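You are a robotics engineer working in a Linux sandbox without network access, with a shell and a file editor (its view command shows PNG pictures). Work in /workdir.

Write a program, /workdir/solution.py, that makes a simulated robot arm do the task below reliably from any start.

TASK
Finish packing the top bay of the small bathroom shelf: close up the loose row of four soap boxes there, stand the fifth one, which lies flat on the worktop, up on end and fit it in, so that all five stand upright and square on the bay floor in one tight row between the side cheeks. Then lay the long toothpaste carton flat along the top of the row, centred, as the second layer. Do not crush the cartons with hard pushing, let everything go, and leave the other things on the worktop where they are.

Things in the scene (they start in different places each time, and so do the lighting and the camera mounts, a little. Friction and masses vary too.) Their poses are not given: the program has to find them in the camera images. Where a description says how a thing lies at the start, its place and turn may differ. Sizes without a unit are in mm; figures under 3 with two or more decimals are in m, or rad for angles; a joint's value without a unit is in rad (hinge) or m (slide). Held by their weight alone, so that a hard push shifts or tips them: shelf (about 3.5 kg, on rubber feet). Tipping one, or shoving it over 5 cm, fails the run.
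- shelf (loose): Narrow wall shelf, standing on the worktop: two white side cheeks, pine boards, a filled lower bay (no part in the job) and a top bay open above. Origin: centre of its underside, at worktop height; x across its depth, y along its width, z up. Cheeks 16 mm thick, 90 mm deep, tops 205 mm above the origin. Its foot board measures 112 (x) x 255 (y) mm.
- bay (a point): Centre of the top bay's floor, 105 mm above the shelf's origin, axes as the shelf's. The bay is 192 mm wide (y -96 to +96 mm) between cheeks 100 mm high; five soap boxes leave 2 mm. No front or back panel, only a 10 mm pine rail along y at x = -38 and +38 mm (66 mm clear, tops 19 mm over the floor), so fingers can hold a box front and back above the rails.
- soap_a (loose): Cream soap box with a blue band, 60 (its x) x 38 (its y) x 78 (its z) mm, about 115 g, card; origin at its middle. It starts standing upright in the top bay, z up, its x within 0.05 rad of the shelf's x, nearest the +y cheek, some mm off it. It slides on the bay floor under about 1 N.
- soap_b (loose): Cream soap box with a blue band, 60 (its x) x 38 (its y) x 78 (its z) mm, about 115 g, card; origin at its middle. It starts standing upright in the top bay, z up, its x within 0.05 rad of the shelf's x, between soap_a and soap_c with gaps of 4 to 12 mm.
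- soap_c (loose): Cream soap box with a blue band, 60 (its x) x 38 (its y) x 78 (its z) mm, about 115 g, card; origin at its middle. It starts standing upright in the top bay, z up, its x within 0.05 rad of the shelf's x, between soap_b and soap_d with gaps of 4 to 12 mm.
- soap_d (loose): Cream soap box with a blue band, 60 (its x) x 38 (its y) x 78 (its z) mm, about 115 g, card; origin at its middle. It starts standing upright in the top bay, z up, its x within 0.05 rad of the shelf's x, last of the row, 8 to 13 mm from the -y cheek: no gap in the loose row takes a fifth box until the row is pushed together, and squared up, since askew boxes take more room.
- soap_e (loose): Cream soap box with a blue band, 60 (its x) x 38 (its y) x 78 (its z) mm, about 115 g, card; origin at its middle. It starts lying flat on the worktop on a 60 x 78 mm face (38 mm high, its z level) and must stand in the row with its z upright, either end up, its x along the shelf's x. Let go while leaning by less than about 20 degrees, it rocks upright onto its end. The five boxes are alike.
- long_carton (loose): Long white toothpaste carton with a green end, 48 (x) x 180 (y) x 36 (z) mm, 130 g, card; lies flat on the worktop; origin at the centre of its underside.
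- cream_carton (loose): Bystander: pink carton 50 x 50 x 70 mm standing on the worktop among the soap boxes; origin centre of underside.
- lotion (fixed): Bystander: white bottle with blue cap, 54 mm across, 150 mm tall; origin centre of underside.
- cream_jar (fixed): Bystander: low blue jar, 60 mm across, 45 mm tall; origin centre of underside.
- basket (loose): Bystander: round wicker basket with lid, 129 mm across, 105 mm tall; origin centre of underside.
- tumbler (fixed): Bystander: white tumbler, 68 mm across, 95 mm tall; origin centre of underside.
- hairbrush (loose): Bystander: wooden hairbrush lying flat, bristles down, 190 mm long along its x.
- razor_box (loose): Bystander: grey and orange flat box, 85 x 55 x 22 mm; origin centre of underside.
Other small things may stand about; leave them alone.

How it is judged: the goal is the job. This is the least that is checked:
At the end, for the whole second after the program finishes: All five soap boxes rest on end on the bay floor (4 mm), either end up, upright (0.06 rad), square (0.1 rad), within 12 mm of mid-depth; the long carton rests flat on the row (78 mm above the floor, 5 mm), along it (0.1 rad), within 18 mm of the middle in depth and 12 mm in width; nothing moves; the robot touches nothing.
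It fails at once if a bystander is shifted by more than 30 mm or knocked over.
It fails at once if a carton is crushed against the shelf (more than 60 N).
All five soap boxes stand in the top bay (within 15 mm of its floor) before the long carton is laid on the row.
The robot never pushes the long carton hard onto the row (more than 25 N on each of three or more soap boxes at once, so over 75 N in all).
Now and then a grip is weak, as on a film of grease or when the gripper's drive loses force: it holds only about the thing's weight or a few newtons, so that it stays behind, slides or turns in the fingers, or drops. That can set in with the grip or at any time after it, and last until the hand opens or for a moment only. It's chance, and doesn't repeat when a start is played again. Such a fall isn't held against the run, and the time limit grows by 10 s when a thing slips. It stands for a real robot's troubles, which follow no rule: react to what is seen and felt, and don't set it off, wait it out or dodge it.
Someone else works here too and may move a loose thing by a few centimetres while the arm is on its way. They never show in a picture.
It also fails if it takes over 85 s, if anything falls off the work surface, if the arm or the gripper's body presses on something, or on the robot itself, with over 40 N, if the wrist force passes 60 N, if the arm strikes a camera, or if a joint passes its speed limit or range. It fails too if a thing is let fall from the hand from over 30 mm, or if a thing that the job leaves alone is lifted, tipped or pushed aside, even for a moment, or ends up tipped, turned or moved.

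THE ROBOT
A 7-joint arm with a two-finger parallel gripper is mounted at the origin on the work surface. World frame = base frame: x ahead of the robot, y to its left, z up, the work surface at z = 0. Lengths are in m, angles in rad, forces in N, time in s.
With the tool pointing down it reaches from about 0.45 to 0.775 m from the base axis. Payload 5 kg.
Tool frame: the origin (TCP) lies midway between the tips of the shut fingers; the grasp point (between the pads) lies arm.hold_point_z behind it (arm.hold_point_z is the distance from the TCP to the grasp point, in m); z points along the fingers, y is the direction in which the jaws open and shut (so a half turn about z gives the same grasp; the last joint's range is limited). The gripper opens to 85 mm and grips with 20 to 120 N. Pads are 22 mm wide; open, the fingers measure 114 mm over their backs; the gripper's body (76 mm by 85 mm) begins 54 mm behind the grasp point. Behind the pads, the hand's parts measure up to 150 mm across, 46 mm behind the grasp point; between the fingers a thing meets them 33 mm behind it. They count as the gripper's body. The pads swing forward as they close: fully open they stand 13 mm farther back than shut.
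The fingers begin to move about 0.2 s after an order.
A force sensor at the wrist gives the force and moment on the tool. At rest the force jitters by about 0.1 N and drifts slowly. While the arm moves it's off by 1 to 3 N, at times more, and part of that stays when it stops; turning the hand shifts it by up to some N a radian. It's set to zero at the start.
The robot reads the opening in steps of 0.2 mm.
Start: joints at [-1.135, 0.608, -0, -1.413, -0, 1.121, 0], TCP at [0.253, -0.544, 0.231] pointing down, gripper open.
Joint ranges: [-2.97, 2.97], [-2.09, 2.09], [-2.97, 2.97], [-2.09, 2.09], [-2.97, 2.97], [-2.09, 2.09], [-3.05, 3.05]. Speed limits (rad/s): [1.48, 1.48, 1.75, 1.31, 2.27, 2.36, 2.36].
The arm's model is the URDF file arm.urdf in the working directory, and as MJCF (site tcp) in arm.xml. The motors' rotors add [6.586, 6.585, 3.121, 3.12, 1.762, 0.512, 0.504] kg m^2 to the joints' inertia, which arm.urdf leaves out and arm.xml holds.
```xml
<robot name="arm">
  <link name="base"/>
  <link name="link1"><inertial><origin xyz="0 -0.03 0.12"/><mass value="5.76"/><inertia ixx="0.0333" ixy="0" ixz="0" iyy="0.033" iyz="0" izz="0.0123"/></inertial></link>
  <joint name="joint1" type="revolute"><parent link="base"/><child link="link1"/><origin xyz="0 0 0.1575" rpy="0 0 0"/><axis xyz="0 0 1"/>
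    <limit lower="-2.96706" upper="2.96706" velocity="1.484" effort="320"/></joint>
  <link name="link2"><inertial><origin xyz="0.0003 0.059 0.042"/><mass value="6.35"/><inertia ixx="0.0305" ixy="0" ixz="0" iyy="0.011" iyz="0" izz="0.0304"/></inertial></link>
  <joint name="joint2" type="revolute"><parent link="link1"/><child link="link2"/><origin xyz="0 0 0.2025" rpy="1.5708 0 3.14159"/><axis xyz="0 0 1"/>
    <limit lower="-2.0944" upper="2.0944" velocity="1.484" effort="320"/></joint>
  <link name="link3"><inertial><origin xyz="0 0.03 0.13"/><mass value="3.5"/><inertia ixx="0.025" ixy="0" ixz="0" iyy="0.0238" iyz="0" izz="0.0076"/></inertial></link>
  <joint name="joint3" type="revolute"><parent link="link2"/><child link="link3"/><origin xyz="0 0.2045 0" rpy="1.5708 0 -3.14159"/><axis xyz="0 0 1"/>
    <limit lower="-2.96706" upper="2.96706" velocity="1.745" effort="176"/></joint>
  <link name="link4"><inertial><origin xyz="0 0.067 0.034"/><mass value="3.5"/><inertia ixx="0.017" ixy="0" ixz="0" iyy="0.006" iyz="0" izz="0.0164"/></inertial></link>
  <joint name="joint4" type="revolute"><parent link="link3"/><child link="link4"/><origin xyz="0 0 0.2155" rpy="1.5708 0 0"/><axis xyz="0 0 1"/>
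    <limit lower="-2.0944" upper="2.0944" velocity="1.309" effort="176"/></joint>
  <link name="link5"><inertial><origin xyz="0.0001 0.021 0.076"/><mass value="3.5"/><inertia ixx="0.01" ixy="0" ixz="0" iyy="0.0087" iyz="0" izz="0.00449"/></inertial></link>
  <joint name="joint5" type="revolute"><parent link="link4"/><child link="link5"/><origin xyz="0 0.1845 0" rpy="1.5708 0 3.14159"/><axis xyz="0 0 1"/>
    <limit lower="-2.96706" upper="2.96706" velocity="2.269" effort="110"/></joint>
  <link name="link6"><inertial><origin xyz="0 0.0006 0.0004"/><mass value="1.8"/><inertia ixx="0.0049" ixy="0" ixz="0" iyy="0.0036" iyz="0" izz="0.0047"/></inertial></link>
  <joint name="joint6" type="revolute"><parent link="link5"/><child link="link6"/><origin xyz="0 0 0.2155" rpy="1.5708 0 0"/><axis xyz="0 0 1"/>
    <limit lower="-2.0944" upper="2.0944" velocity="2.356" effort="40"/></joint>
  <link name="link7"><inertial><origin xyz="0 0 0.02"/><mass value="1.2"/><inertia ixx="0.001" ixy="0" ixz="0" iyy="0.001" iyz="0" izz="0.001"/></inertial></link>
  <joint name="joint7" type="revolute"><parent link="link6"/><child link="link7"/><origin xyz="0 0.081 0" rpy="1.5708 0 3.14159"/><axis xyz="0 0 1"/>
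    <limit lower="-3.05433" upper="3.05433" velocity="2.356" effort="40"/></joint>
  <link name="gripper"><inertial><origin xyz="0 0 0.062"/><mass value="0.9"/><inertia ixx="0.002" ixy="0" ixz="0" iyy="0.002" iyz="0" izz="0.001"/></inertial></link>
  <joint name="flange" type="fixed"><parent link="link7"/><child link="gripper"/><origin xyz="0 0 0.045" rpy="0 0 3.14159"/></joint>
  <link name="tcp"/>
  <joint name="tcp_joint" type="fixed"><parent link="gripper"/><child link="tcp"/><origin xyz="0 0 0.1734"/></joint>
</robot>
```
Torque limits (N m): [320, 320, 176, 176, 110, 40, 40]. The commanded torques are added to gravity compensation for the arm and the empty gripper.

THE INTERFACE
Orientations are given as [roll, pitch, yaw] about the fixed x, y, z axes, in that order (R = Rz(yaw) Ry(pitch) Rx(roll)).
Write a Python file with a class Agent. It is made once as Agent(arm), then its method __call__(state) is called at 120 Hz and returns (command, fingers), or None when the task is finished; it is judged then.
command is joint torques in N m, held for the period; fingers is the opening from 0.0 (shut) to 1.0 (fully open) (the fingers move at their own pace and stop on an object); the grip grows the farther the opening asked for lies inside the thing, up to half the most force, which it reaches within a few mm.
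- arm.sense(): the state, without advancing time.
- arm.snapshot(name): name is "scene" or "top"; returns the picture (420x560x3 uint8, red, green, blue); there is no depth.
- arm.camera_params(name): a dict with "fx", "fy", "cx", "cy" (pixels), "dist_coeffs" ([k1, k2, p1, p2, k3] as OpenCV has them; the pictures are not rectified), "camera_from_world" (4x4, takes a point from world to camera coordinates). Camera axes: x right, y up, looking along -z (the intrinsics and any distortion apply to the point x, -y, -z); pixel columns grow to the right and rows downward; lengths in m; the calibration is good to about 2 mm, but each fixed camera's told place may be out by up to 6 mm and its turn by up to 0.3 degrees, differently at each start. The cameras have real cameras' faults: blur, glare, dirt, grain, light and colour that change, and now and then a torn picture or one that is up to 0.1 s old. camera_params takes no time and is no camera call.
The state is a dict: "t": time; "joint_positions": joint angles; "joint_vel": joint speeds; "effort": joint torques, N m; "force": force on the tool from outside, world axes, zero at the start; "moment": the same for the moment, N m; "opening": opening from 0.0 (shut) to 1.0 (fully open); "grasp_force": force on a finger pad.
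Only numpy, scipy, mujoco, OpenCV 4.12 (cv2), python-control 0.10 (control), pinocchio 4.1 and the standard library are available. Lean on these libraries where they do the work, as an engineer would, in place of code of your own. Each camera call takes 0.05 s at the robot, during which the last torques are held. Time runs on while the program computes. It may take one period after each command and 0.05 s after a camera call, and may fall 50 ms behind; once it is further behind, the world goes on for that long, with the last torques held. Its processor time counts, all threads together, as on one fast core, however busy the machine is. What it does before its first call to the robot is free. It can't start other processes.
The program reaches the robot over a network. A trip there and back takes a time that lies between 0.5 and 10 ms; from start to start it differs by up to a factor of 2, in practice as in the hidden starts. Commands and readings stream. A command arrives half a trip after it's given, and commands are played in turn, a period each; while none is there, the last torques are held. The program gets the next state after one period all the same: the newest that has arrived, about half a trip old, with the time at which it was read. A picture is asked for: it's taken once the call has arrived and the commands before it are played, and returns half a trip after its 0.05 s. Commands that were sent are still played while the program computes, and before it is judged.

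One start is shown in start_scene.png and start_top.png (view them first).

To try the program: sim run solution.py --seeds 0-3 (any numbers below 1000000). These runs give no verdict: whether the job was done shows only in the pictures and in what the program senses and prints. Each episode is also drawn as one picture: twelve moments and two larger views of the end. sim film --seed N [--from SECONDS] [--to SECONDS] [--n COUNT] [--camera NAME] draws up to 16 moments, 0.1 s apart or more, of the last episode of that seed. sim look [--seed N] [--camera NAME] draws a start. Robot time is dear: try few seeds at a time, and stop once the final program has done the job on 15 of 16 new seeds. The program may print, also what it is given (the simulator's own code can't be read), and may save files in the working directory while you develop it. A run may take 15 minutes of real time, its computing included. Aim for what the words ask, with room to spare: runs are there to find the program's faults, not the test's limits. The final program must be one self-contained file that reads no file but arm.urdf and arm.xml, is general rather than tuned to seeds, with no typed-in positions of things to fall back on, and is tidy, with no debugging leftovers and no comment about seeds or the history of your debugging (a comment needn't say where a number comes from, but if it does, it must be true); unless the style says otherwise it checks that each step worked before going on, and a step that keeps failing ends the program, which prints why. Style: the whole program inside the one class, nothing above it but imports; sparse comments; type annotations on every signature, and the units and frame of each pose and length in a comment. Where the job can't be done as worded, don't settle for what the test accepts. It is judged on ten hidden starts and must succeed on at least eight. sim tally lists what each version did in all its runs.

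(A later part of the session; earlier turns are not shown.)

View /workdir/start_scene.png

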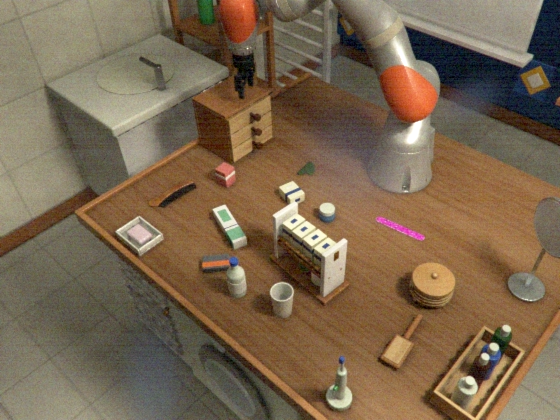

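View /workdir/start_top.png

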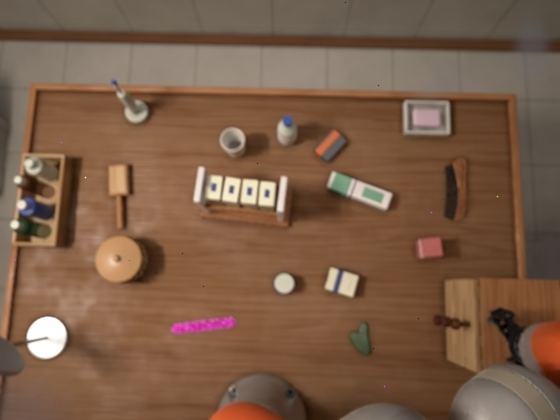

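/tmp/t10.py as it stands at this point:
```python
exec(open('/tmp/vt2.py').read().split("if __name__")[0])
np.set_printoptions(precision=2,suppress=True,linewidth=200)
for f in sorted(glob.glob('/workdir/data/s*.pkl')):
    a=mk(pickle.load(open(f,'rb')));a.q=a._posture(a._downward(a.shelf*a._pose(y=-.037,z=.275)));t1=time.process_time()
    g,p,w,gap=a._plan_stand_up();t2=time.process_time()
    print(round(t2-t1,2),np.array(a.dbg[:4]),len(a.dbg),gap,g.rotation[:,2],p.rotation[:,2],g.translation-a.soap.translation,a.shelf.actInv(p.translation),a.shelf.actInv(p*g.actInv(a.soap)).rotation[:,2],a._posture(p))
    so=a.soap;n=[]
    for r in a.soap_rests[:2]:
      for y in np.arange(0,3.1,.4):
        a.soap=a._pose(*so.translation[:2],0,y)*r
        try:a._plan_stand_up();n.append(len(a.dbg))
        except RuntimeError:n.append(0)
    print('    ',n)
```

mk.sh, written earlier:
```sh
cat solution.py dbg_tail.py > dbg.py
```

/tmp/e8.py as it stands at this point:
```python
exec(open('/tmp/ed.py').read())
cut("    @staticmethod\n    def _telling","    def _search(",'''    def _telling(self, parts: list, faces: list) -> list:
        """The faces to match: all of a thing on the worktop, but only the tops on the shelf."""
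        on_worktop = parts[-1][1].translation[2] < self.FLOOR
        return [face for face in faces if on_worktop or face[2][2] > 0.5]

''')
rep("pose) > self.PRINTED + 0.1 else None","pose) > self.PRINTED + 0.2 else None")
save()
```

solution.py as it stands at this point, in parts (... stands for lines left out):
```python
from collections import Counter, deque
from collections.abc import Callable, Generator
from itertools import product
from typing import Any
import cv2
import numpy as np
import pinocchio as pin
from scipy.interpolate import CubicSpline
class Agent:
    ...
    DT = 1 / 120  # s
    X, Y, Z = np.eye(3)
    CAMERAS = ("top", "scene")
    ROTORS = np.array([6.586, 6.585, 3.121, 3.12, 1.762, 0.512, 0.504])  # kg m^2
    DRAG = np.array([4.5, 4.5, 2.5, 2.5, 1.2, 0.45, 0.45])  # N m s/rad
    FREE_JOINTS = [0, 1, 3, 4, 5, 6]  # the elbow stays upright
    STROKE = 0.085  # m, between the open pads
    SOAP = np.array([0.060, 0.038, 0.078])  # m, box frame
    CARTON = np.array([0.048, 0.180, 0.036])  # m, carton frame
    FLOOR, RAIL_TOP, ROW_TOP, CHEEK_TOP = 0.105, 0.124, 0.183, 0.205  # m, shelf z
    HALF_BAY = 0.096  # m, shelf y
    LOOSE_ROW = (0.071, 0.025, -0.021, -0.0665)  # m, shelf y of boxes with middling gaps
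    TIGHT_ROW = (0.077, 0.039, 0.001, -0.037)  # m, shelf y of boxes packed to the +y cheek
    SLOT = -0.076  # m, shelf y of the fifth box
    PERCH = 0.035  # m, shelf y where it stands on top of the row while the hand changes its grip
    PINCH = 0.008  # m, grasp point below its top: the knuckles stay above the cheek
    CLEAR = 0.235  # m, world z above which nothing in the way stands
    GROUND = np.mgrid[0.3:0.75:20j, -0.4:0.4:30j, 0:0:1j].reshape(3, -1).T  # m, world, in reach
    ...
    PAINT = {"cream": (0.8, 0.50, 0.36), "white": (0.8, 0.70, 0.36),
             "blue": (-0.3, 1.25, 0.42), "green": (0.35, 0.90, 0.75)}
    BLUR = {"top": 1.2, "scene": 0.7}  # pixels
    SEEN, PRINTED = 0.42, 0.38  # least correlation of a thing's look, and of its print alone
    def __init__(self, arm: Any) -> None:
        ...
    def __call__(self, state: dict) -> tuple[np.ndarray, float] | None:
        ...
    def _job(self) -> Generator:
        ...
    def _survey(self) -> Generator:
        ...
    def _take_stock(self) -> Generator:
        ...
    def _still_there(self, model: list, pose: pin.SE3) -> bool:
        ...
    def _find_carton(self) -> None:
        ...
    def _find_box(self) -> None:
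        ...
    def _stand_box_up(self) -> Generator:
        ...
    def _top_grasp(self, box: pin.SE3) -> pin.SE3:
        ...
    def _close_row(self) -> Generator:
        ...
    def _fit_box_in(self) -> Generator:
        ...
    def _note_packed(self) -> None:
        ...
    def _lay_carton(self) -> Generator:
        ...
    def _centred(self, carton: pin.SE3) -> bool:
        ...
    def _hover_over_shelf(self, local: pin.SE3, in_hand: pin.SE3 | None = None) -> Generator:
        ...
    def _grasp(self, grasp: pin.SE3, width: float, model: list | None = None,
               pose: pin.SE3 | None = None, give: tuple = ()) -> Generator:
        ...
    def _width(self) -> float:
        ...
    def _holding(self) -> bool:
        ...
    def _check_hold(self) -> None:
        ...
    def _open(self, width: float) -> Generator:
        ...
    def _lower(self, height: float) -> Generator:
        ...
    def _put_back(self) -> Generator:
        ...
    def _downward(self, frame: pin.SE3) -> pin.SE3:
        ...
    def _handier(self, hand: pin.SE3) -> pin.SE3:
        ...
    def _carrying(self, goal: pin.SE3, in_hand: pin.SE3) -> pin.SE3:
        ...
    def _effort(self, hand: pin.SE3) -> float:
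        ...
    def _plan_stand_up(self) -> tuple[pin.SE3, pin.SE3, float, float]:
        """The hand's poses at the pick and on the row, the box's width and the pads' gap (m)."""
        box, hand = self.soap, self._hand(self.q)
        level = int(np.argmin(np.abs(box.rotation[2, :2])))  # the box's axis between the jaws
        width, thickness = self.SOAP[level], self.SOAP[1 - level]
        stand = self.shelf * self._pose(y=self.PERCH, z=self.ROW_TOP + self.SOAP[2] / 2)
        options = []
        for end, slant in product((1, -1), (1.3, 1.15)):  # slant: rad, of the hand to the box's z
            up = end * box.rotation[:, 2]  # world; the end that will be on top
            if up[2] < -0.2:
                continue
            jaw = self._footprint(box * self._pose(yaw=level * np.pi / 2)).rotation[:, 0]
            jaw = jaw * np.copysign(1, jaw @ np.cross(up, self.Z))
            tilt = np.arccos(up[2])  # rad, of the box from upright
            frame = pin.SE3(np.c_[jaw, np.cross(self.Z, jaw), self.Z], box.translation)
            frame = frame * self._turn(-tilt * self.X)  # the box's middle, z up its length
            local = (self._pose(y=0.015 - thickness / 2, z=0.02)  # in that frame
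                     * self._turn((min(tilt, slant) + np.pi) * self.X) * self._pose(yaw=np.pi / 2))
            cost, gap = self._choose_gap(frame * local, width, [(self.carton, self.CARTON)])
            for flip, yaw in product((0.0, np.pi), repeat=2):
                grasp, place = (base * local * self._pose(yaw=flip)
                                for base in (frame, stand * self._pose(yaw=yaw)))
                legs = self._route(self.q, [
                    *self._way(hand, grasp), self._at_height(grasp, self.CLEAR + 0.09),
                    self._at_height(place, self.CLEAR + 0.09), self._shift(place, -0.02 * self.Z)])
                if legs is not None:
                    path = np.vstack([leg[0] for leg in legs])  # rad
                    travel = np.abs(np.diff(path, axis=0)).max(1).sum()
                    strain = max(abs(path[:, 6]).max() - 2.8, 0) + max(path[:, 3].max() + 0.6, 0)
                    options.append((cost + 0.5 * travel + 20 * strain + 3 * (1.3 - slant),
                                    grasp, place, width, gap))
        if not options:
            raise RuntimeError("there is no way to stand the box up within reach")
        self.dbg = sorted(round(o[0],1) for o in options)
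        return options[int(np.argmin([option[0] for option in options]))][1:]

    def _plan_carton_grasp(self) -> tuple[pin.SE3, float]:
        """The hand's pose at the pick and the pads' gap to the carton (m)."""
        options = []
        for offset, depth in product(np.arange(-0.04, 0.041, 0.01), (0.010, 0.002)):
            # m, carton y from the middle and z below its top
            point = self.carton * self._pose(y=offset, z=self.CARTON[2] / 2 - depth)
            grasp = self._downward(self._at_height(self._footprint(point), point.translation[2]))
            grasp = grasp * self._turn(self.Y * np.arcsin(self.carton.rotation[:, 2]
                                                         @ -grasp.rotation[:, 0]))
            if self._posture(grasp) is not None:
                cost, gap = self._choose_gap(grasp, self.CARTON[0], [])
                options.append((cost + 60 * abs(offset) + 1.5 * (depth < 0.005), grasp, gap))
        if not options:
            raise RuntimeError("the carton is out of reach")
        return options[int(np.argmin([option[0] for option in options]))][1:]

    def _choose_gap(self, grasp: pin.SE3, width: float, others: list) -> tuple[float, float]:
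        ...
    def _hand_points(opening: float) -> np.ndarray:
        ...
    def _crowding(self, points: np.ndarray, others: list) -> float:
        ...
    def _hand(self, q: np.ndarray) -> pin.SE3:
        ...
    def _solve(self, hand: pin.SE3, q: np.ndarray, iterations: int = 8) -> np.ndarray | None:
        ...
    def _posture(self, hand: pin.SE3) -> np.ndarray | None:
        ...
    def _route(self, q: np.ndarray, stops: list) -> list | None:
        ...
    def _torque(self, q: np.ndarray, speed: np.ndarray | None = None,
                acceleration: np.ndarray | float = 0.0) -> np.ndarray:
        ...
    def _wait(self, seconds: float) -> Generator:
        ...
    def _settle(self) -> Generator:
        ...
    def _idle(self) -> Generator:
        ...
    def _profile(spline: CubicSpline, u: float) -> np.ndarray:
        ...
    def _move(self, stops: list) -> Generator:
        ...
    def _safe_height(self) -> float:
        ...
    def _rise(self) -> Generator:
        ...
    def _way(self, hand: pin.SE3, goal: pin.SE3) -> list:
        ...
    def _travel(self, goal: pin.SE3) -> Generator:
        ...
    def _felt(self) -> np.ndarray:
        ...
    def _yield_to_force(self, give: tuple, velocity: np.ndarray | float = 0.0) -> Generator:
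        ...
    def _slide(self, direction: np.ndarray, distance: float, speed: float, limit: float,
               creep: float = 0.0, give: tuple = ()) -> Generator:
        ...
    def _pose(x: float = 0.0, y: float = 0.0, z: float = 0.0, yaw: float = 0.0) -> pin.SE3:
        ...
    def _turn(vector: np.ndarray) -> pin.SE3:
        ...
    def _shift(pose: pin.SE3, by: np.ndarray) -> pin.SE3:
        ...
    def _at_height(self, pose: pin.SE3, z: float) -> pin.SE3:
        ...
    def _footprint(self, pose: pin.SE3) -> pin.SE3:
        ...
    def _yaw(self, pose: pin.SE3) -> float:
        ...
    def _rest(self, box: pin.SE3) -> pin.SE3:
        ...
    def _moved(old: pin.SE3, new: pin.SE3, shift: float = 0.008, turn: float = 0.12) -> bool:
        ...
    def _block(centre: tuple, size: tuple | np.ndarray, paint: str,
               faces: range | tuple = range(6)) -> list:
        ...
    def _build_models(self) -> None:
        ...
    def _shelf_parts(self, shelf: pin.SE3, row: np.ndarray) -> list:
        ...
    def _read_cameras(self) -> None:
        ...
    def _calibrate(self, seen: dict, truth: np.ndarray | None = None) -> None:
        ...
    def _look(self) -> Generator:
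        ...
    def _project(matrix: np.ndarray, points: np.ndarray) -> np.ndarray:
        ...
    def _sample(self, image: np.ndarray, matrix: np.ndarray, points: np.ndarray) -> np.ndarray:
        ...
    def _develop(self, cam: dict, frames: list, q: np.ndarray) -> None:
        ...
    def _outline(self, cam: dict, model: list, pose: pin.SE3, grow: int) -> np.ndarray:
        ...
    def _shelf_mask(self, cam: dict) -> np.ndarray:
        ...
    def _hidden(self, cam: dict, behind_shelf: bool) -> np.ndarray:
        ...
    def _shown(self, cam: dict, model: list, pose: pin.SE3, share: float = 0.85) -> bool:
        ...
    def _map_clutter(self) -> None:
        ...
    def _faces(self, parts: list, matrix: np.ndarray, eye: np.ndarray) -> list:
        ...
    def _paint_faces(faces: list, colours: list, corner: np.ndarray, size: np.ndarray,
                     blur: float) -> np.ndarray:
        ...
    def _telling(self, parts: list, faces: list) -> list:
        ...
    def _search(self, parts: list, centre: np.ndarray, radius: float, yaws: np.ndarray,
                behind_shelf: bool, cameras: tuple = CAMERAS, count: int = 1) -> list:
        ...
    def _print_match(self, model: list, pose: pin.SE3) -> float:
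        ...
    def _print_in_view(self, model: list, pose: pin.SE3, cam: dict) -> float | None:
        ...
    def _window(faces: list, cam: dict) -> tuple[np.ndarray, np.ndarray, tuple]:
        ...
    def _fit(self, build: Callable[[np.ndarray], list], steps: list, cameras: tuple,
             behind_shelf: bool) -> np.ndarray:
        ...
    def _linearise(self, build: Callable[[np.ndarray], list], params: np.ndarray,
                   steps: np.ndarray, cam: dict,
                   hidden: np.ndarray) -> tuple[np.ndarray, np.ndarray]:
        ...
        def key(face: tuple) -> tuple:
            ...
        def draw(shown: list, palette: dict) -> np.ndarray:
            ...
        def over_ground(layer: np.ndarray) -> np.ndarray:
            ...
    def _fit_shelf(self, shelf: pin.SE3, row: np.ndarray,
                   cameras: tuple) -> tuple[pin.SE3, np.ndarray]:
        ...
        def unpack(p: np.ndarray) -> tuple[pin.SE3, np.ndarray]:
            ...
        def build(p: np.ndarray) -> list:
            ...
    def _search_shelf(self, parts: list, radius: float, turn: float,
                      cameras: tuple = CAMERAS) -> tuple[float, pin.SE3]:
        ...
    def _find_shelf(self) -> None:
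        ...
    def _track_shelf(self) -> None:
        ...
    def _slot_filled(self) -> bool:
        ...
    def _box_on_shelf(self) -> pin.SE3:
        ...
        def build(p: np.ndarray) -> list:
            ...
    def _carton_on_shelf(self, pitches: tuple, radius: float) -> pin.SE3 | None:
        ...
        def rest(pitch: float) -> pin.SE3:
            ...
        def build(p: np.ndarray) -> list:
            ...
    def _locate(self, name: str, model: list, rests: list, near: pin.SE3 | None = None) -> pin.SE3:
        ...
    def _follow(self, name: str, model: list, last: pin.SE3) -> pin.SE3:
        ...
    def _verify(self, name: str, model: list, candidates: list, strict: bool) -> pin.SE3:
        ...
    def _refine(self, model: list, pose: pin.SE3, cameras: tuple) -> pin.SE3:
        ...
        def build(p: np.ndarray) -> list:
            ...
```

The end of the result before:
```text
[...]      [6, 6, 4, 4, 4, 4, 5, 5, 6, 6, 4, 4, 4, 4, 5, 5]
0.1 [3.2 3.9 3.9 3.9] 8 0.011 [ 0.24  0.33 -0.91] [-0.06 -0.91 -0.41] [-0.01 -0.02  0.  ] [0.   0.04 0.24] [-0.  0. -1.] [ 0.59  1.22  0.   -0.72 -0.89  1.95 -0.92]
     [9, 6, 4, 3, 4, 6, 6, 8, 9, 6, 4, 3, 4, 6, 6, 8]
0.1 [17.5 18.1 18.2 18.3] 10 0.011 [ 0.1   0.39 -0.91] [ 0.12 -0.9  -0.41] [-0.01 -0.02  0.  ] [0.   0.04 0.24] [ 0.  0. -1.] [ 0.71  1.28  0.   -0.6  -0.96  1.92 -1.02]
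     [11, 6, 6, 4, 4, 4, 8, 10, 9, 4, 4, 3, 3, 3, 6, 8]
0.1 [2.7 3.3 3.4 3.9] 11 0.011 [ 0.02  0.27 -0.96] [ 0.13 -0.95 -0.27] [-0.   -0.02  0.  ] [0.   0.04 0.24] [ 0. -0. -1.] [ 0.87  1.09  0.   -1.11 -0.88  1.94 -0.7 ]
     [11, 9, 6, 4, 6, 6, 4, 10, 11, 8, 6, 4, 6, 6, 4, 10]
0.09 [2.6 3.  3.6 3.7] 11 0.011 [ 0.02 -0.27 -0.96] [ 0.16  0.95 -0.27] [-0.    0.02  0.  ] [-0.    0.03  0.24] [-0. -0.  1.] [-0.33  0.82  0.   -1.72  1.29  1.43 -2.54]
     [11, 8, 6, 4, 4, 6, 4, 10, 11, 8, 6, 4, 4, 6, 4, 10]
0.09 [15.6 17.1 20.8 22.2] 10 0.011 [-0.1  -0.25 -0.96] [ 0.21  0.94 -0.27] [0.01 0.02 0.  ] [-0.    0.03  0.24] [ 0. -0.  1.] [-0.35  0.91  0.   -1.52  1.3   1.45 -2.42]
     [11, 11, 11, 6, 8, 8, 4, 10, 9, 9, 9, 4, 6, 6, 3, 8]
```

```bash
cd /workdir; cat > /tmp/e12.py <<'E'
exec(open('/tmp/ed.py').read())
rep('''            for flip, yaw in product((0.0, np.pi), repeat=2):
''','''            for flip, side, skew in product((0.0, np.pi), (0.0, np.pi), (0.0, -0.55, 0.55)):
''')
rep("stand * self._pose(yaw=yaw)))","stand * self._pose(yaw=side + skew)))")
cut("                    strain = max(abs(path[:, 6])","        if not options:\n            raise RuntimeError(\"there is no",'''                    room = min((self.model.upperPositionLimit - np.abs(path)).min(),
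                               -path[:, 3].max() - 0.45)  # rad, to a joint's end or a straight arm
                    penalty = 30 * max(0.15 - room, 0) + 3 * (1.3 - slant) + 2 * abs(skew)
                    options.append((cost + 0.5 * travel + penalty, grasp, place, width, gap))
''')
save()
E
python /tmp/e12.py; OMP_NUM_THREADS=1 python /tmp/t10.py | cut -c1-190; sed -i '/self.dbg = sorted/d' solution.py;  sh mk.sh; sim run dbg.py --seeds 0,1,8,11 > /tmp/out.txt;  grep -v -E "\] shelf" /tmp/out.txt
```

```text
0.17 [3.6 3.8 4.  4.3] 7 0.011 [ 0.04  0.41 -0.91] [ 0.28 -0.87 -0.41] [-0.   -0.02  0.  ] [-0.    0.04  0.24] [ 0.  0. -1.] [ 0.83  0.83  0.   -1.55 -0.91  1.59 -0.65]
     [8, 8, 8, 5, 5, 5, 6, 13, 6, 6, 6, 4, 4, 4, 6, 11]
0.15 [2.  2.6 2.7 3.2] 12 0.011 [ 0.21  0.16 -0.96] [ 0.2   0.94 -0.27] [-0.02 -0.01  0.  ] [-0.    0.03  0.24] [-0. -0. -1.] [-0.23  1.    0.   -1.31  1.35  1.41  0.85]
     [24, 24, 19, 8, 11, 13, 10, 22, 24, 24, 19, 11, 11, 12, 10, 22]
0.17 [1.7 2.1 3.  3.4] 14 0.011 [-0.22 -0.15 -0.96] [-0.05  0.96 -0.27] [0.02 0.01 0.  ] [0.   0.03 0.24] [-0.  0.  1.] [-0.09  0.99  0.   -1.33  1.28  1.48 -2.33]
     [26, 27, 19, 12, 17, 15, 24, 26, 23, 24, 16, 16, 16, 13, 22, 23]
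0.27 [2.  2.4 2.8 3. ] 18 0.011 [-0.03 -0.27 -0.96] [ 0.19  0.94 -0.27] [0.   0.02 0.  ] [-0.    0.03  0.24] [-0.  0.  1.] [-0.01  0.75  0.   -1.88  1.61  1.24 -2.61]
     [18, 13, 8, 6, 6, 9, 17, 17, 18, 13, 8, 6, 6, 9, 17, 16]
0.3 [3.2 3.8 3.8 3.9] 26 0.011 [ 0.04  0.26 -0.96] [ 0.67 -0.69 -0.27] [-0.   -0.02  0.  ] [-0.    0.04  0.24] [-0. -0. -1.] [ 0.99  0.97  0.   -1.39 -1.23  1.52 -0.77]
     [11, 12, 12, 9, 9, 9, 13, 25, 11, 12, 12, 9, 9, 9, 12, 24]
0.2 [2.8 3.2 3.3 3.8] 14 0.011 [ 0.18  0.2  -0.96] [ 0.42 -0.87 -0.27] [-0.01 -0.01  0.  ] [-0.    0.04  0.24] [-0.  0. -1.] [ 0.87  1.04  0.   -1.22 -1.09  1.71 -0.79]
     [18, 18, 18, 6, 12, 12, 18, 18, 18, 18, 18, 6, 12, 12, 18, 17]
0.29 [3.2 3.5 3.7 4. ] 16 0.011 [ 0.24  0.12 -0.96] [ 0.39 -0.88 -0.27] [-0.02 -0.01  0.  ] [-0.    0.04  0.24] [-0. -0. -1.] [ 0.93  0.99  0.   -1.33 -1.01  1.74 -0.7 ]
     [18, 18, 11, 12, 12, 16, 17, 17, 18, 18, 11, 12, 12, 16, 17, 17]
0.27 [3.  3.9 3.9 4.3] 24 0.011 [ 0.16  0.22 -0.96] [ 0.45 -0.85 -0.27] [-0.01 -0.02  0.  ] [-0.    0.04  0.24] [-0. -0. -1.] [ 0.7   0.99  0.   -1.34 -1.23  1.54 -0.79]
     [27, 19, 12, 9, 13, 16, 18, 24, 27, 19, 12, 9, 13, 15, 18, 23]
0.27 [17.4 18.  18.2 18.3] 24 0.011 [ 0.07  0.26 -0.96] [ 0.61 -0.74 -0.27] [-0.01 -0.02  0.  ] [-0.    0.04  0.24] [ 0.  0. -1.] [ 0.8   1.    0.   -1.3  -1.3   1.47 -0.83]
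     [26, 13, 13, 9, 9, 9, 15, 24, 21, 10, 10, 7, 7, 7, 12, 20]
0.29 [3.4 3.9 4.1 4.5] 23 0.011 [ 0.03  0.41 -0.91] [ 0.12 -0.9  -0.41] [-0.   -0.02  0.  ] [0.   0.04 0.24] [ 0. -0. -1.] [ 0.85  1.01  0.   -1.16 -0.79  1.84 -0.7 ]
     [23, 18, 12, 8, 12, 12, 11, 20, 23, 17, 12, 8, 12, 12, 11, 20]
0.26 [2.6 3.5 3.7 4.1] 23 0.011 [ 0.02 -0.27 -0.96] [ 0.16  0.95 -0.27] [-0.    0.02  0.  ] [-0.    0.03  0.24] [-0. -0.  1.] [-0.33  0.82  0.   -1.72  1.29  1.43 -2.54]
     [23, 17, 12, 8, 8, 12, 11, 20, 23, 17, 12, 8, 8, 12, 11, 20]
0.25 [15.6 17.1 17.3 17.8] 26 0.011 [-0.1  -0.25 -0.96] [ 0.21  0.94 -0.27] [0.01 0.02 0.  ] [-0.    0.03  0.24] [ 0. -0.  1.] [-0.35  0.91  0.   -1.52  1.3   1.45 -2.42]
     [29, 29, 29, 15, 20, 17, 13, 26, 27, 27, 27, 13, 18, 15, 12, 24]
seed 0: ran (46.52 s, 2.99 s of it while the program computed)
  peaks (forces smoothed over 0.04 s; joint_speed as a share of its limit): {'wrist_N': 15.52, 'joint_speed': 0.7}
  printed:
    id 13436316
    [0.2] loc soap box 0.6 0.96 [ 396.1 -145.5   19.  3046.4] 
    [0.2] loc carton 0.65 0.93 [ 588.4 -305.7   18.   608.2] 
    [7.5] grip 58.7 64 [-0.  -0.  -0.7]
    [8.9] slide [0.2 1.  0. ] 36.1 True 29.6 F [ -1.2 -10.1   1.7] at [ -0.  -37.5 171.4]
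    [10.3] calib [('scene', array([ 1.3, -0.3,  0. ]))]
    [13.6] loc soap box 0.56 0.96 [ 396.7 -145.7   19.  3044.1] [ 1.1 -0.4  0.   0.3]
    [15.7] grip 58.7 64 [ 0.3 -0.1 -0.7]
    [21.0] slide [-0. -0. -1.] 42.0 True 29.6 F [0.1 1.4 7.1] at [ -2.1  38.4 242.4]
    [23.0] calib [('scene', array([0.6, 0.8, 0. ]))]
    [25.7] grip 58.5 65 [-0.1  0.3  0.3]
    [29.4] slide [-0.2 -1.  -0. ] 13.0 True 10.2 F [0.  2.1 0.4] at [ -0.  -80.2 262. ]
    [32.0] slide [-0. -0. -1.] 91.0 True 86.5 F [-0.8 -1.  13.7] at [ -0.  -79.5 175.5]
    [33.2] slot True [array([86.6, 77.2, 76.3, 71. , 80.3], dtype=float32), array([-0.1, -7.9])]
    [36.5] loc carton 0.87 0.93 [ 589.2 -305.    18.   602.7] [ 1.4  0.6  0.  -9.1]
    [38.5] grip 46.7 62 [ 0.1  0.1 -1.2]
    [43.6] slide [-0. -0. -1.] 40.0 True 33.6 F [-1.9 -1.1 15. ] at [ -0.   -0.  209.7]
    [44.7] carton on row 0.9 [   -0.5    -1.1   201.  -3137.7] 0.0
    45.2 s: five boxes in the row and the carton on top.
seed 1: ran (48.63 s, 3.36 s of it while the program computed)
  peaks (forces smoothed over 0.04 s; joint_speed as a share of its limit): {'wrist_N': 17.73, 'joint_speed': 0.7}
  printed:
    id 13440614
    [0.2] loc soap box 0.61 0.96 [ 401.6 -197.    19.  2978.5] 
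    [0.2] loc carton 0.65 0.94 [ 550.8 -235.8   18.  -329.8] 
    [7.9] grip 58.7 65 [-0.4  0.   2.7]
    [9.5] slide [-0.2  1.   0. ] 35.8 True 29.8 F [ 2.9 -9.6  0.6] at [ -0.1 -37.  171.3]
    [10.8] calib [('scene', array([-2.2, -0.5,  0. ]))]
    [14.6] loc soap box 0.85 0.94 [ 399.9 -197.3   19.  2976.9] [-2.1 -0.8  0.  -0.7]
    [16.6] grip 58.7 64 [ 0.3 -0.1 -1.1]
    [22.6] slide [-0. -0. -1.] 42.0 True 34.8 F [-0.4  1.4  5.9] at [ -2.1  38.4 237.2]
    [25.1] calib [('scene', array([ 1.1, -3.5,  0. ]))]
    [27.8] grip 58.5 65 [-0.4 -0.2  3.9]
    [31.5] slide [ 0.2 -1.  -0. ] 13.0 True 9.0 F [-0.9  2.1  0.7] at [ -0. -79. 262.]
    [34.1] slide [-0. -0. -1.] 91.0 True 86.5 F [-2.6 -0.6 11.7] at [ -0.  -78.2 175.5]
    [35.3] slot True [array([70.2, 76. , 77.5, 77.4, 83.6], dtype=float32), array([-0.1, -7.7])]
    [38.2] loc carton 0.62 0.78 [ 549.6 -237.3   18.  -326.1] [-1.5 -2.3  0.   2.1]
    [40.2] grip 46.7 62 [ 0.1  0.2 -0.7]
    [41.1] WEAK 44
    [45.8] slide [-0. -0. -1.] 40.0 True 33.9 F [-0.6 -0.4  4.2] at [ -0.   -0.  209.5]
    [45.8] weak end 31
    [46.8] carton on row 0.92 [ -0.   -2.6 201.    6.1] 0.0
    47.3 s: five boxes in the row and the carton on top.
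seed 8: ran (48.38 s, 4.03 s of it while the program computed)
  peaks (forces smoothed over 0.04 s; joint_speed as a share of its limit): {'wrist_N': 17.35, 'joint_speed': 0.7}; upsets: ['soap_e was moved 16 mm at 13.4 s']
  printed:
    id 13439951
    [0.2] loc soap box 0.59 0.67 [ 447.7 -146.4   19.  2876.8] 
    [0.2] loc carton 0.64 0.91 [ 511.1 -386.5   18.  -369.1] 
    [7.8] grip 58.7 65 [-0.4 -0.   4.6]
    [9.4] slide [-0.1  1.   0. ] 34.2 True 29.5 F [ 2.1 -9.5  0.4] at [ -0.  -35.8 171.3]
    [10.7] calib [('scene', array([-2.8, -0.4,  0. ]))]
    [14.1] loc soap box 0.67 0.51 [ 455.2 -132.    19.  2877.2] [ 7.1 12.9  0.  -1.1]
    [15.2] loc soap box 0.52 0.45 [ 455.  -132.1   19.  2879.7] [-0.2 -0.1  0.   2.6]
    [17.3] grip 58.7 64 [ 0.1 -0.  -0.6]
    [21.9] slide [-0. -0. -1.] 42.0 True 26.0 F [-0.3  0.9  5.8] at [ -2.1  38.4 246. ]
    [24.4] calib [('scene', array([0.4, 3.1, 0. ]))]
    [27.1] grip 58.5 65 [0.7 0.1 3.4]
    [30.6] slide [ 0.1 -1.  -0. ] 13.0 True 6.4 F [-0.3  2.   0.5] at [ -0.  -76.4 262. ]
    [33.2] slide [-0. -0. -1.] 91.0 True 86.5 F [-1.  -0.4 11.1] at [ -0.  -75.6 175.5]
    [34.4] slot True [array([54.4, 46.7, 36.5, 37.8, 29.1], dtype=float32), array([ 0. , -7.2])]
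    [37.6] loc carton 0.56 0.74 [ 509.1 -383.6   18.  -361.4] [-2.8  1.1  0.   5.4]
    [39.7] grip 46.7 62 [-0.1 -0.2 -1.2]
    [45.5] slide [-0. -0. -1.] 40.0 True 33.5 F [-1.2 -1.1  9.9] at [ -0.  -20.  209.8]
    [46.6] carton on row 0.92 [  0.4   0.9 201.  -10.5] 0.0
    47.1 s: five boxes in the row and the carton on top.
seed 11: ran (50.96 s, 3.97 s of it while the program computed)
  peaks (forces smoothed over 0.04 s; joint_speed as a share of its limit): {'wrist_N': 13.54, 'joint_speed': 0.7}
  printed:
    id 13439031
    [0.2] loc soap box 0.56 0.92 [ 543.1 -274.    19.  2742.3] 
    [0.2] loc carton 0.53 0.9 [ 375.  -353.3   18.  -340.3] 
    [7.1] grip 58.7 65 [-0.8 -0.3  6.2]
    [7.2] WEAK 38
    [9.0] slide [0.2 1.  0. ] 35.2 False 35.2 F [ 0.6 -2.   0.1] at [ -0.  -31.  171.2]
    [9.3] weak end 25
    [10.3] calib [('scene', array([ 3.8, -0.9,  0. ]))]
    10.3 s, close row: the row is not tight yet
    [14.2] grip 58.7 65 [-0.9 -0.6  5.7]
    [14.5] slide [0.2 1.  0. ] 6.7 True 0.4 F [-3.1 -9.3  1.8] at [ -0.1 -37.3 171.3]
    [14.8] slide [-0. -0. -1.] 1.0 True 0.9 F [-2.7 -2.4 10. ] at [ -0.1 -37.6 170.5]
    [15.9] calib [('scene', array([ 0.7, -0.2,  0. ]))]
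    [18.7] loc soap box 0.78 0.91 [ 547.2 -275.    19.  2740.6] [ 4. -1.  0. -1.]
    [20.8] grip 58.7 64 [-0.3  0.1 -1.5]
    [25.4] slide [-0. -0. -1.] 42.0 True 32.5 F [ 0.3 -1.2  5.4] at [ -0.   31.  239.5]
    [28.0] calib [('scene', array([2. , 4.1, 0. ]))]
    [30.7] grip 58.5 65 [-0.3 -0.1  6. ]
    [34.2] slide [-0.2 -1.  -0. ] 13.0 True 7.4 F [-0.   2.   0.6] at [ -0.  -77.4 262. ]
    [36.8] slide [-0. -0. -1.] 91.0 True 86.5 F [-2.1 -0.8 12.9] at [ -0.  -76.6 175.5]
    [38.0] slot True [array([31.4, 49. , 56.4, 67.5, 52. ], dtype=float32), array([-0.1, -7.4])]
    [40.6] loc carton 0.53 0.75 [ 381.5 -349.9   18.  -343.7] [ 6.5  3.5  0.  -4.4]
    [42.8] grip 46.7 61 [ 0.1 -0.1 -0.7]
    [48.1] slide [-0. -0. -1.] 40.0 True 33.6 F [-1.6 -0.  10.9] at [ -0.   40.  209.8]
    [49.1] carton on row 0.89 [ -0.6  -2.9 201.   -3.7] 0.0
    49.7 s: five boxes in the row and the carton on top.
seed 0 drawn, picture: /workdir/pics/film_33_0.png
seed 1 drawn, picture: /workdir/pics/film_33_1.png
seed 8 drawn, picture: /workdir/pics/film_33_8.png
seed 11 drawn, picture: /workdir/pics/film_33_11.png
4 run
```

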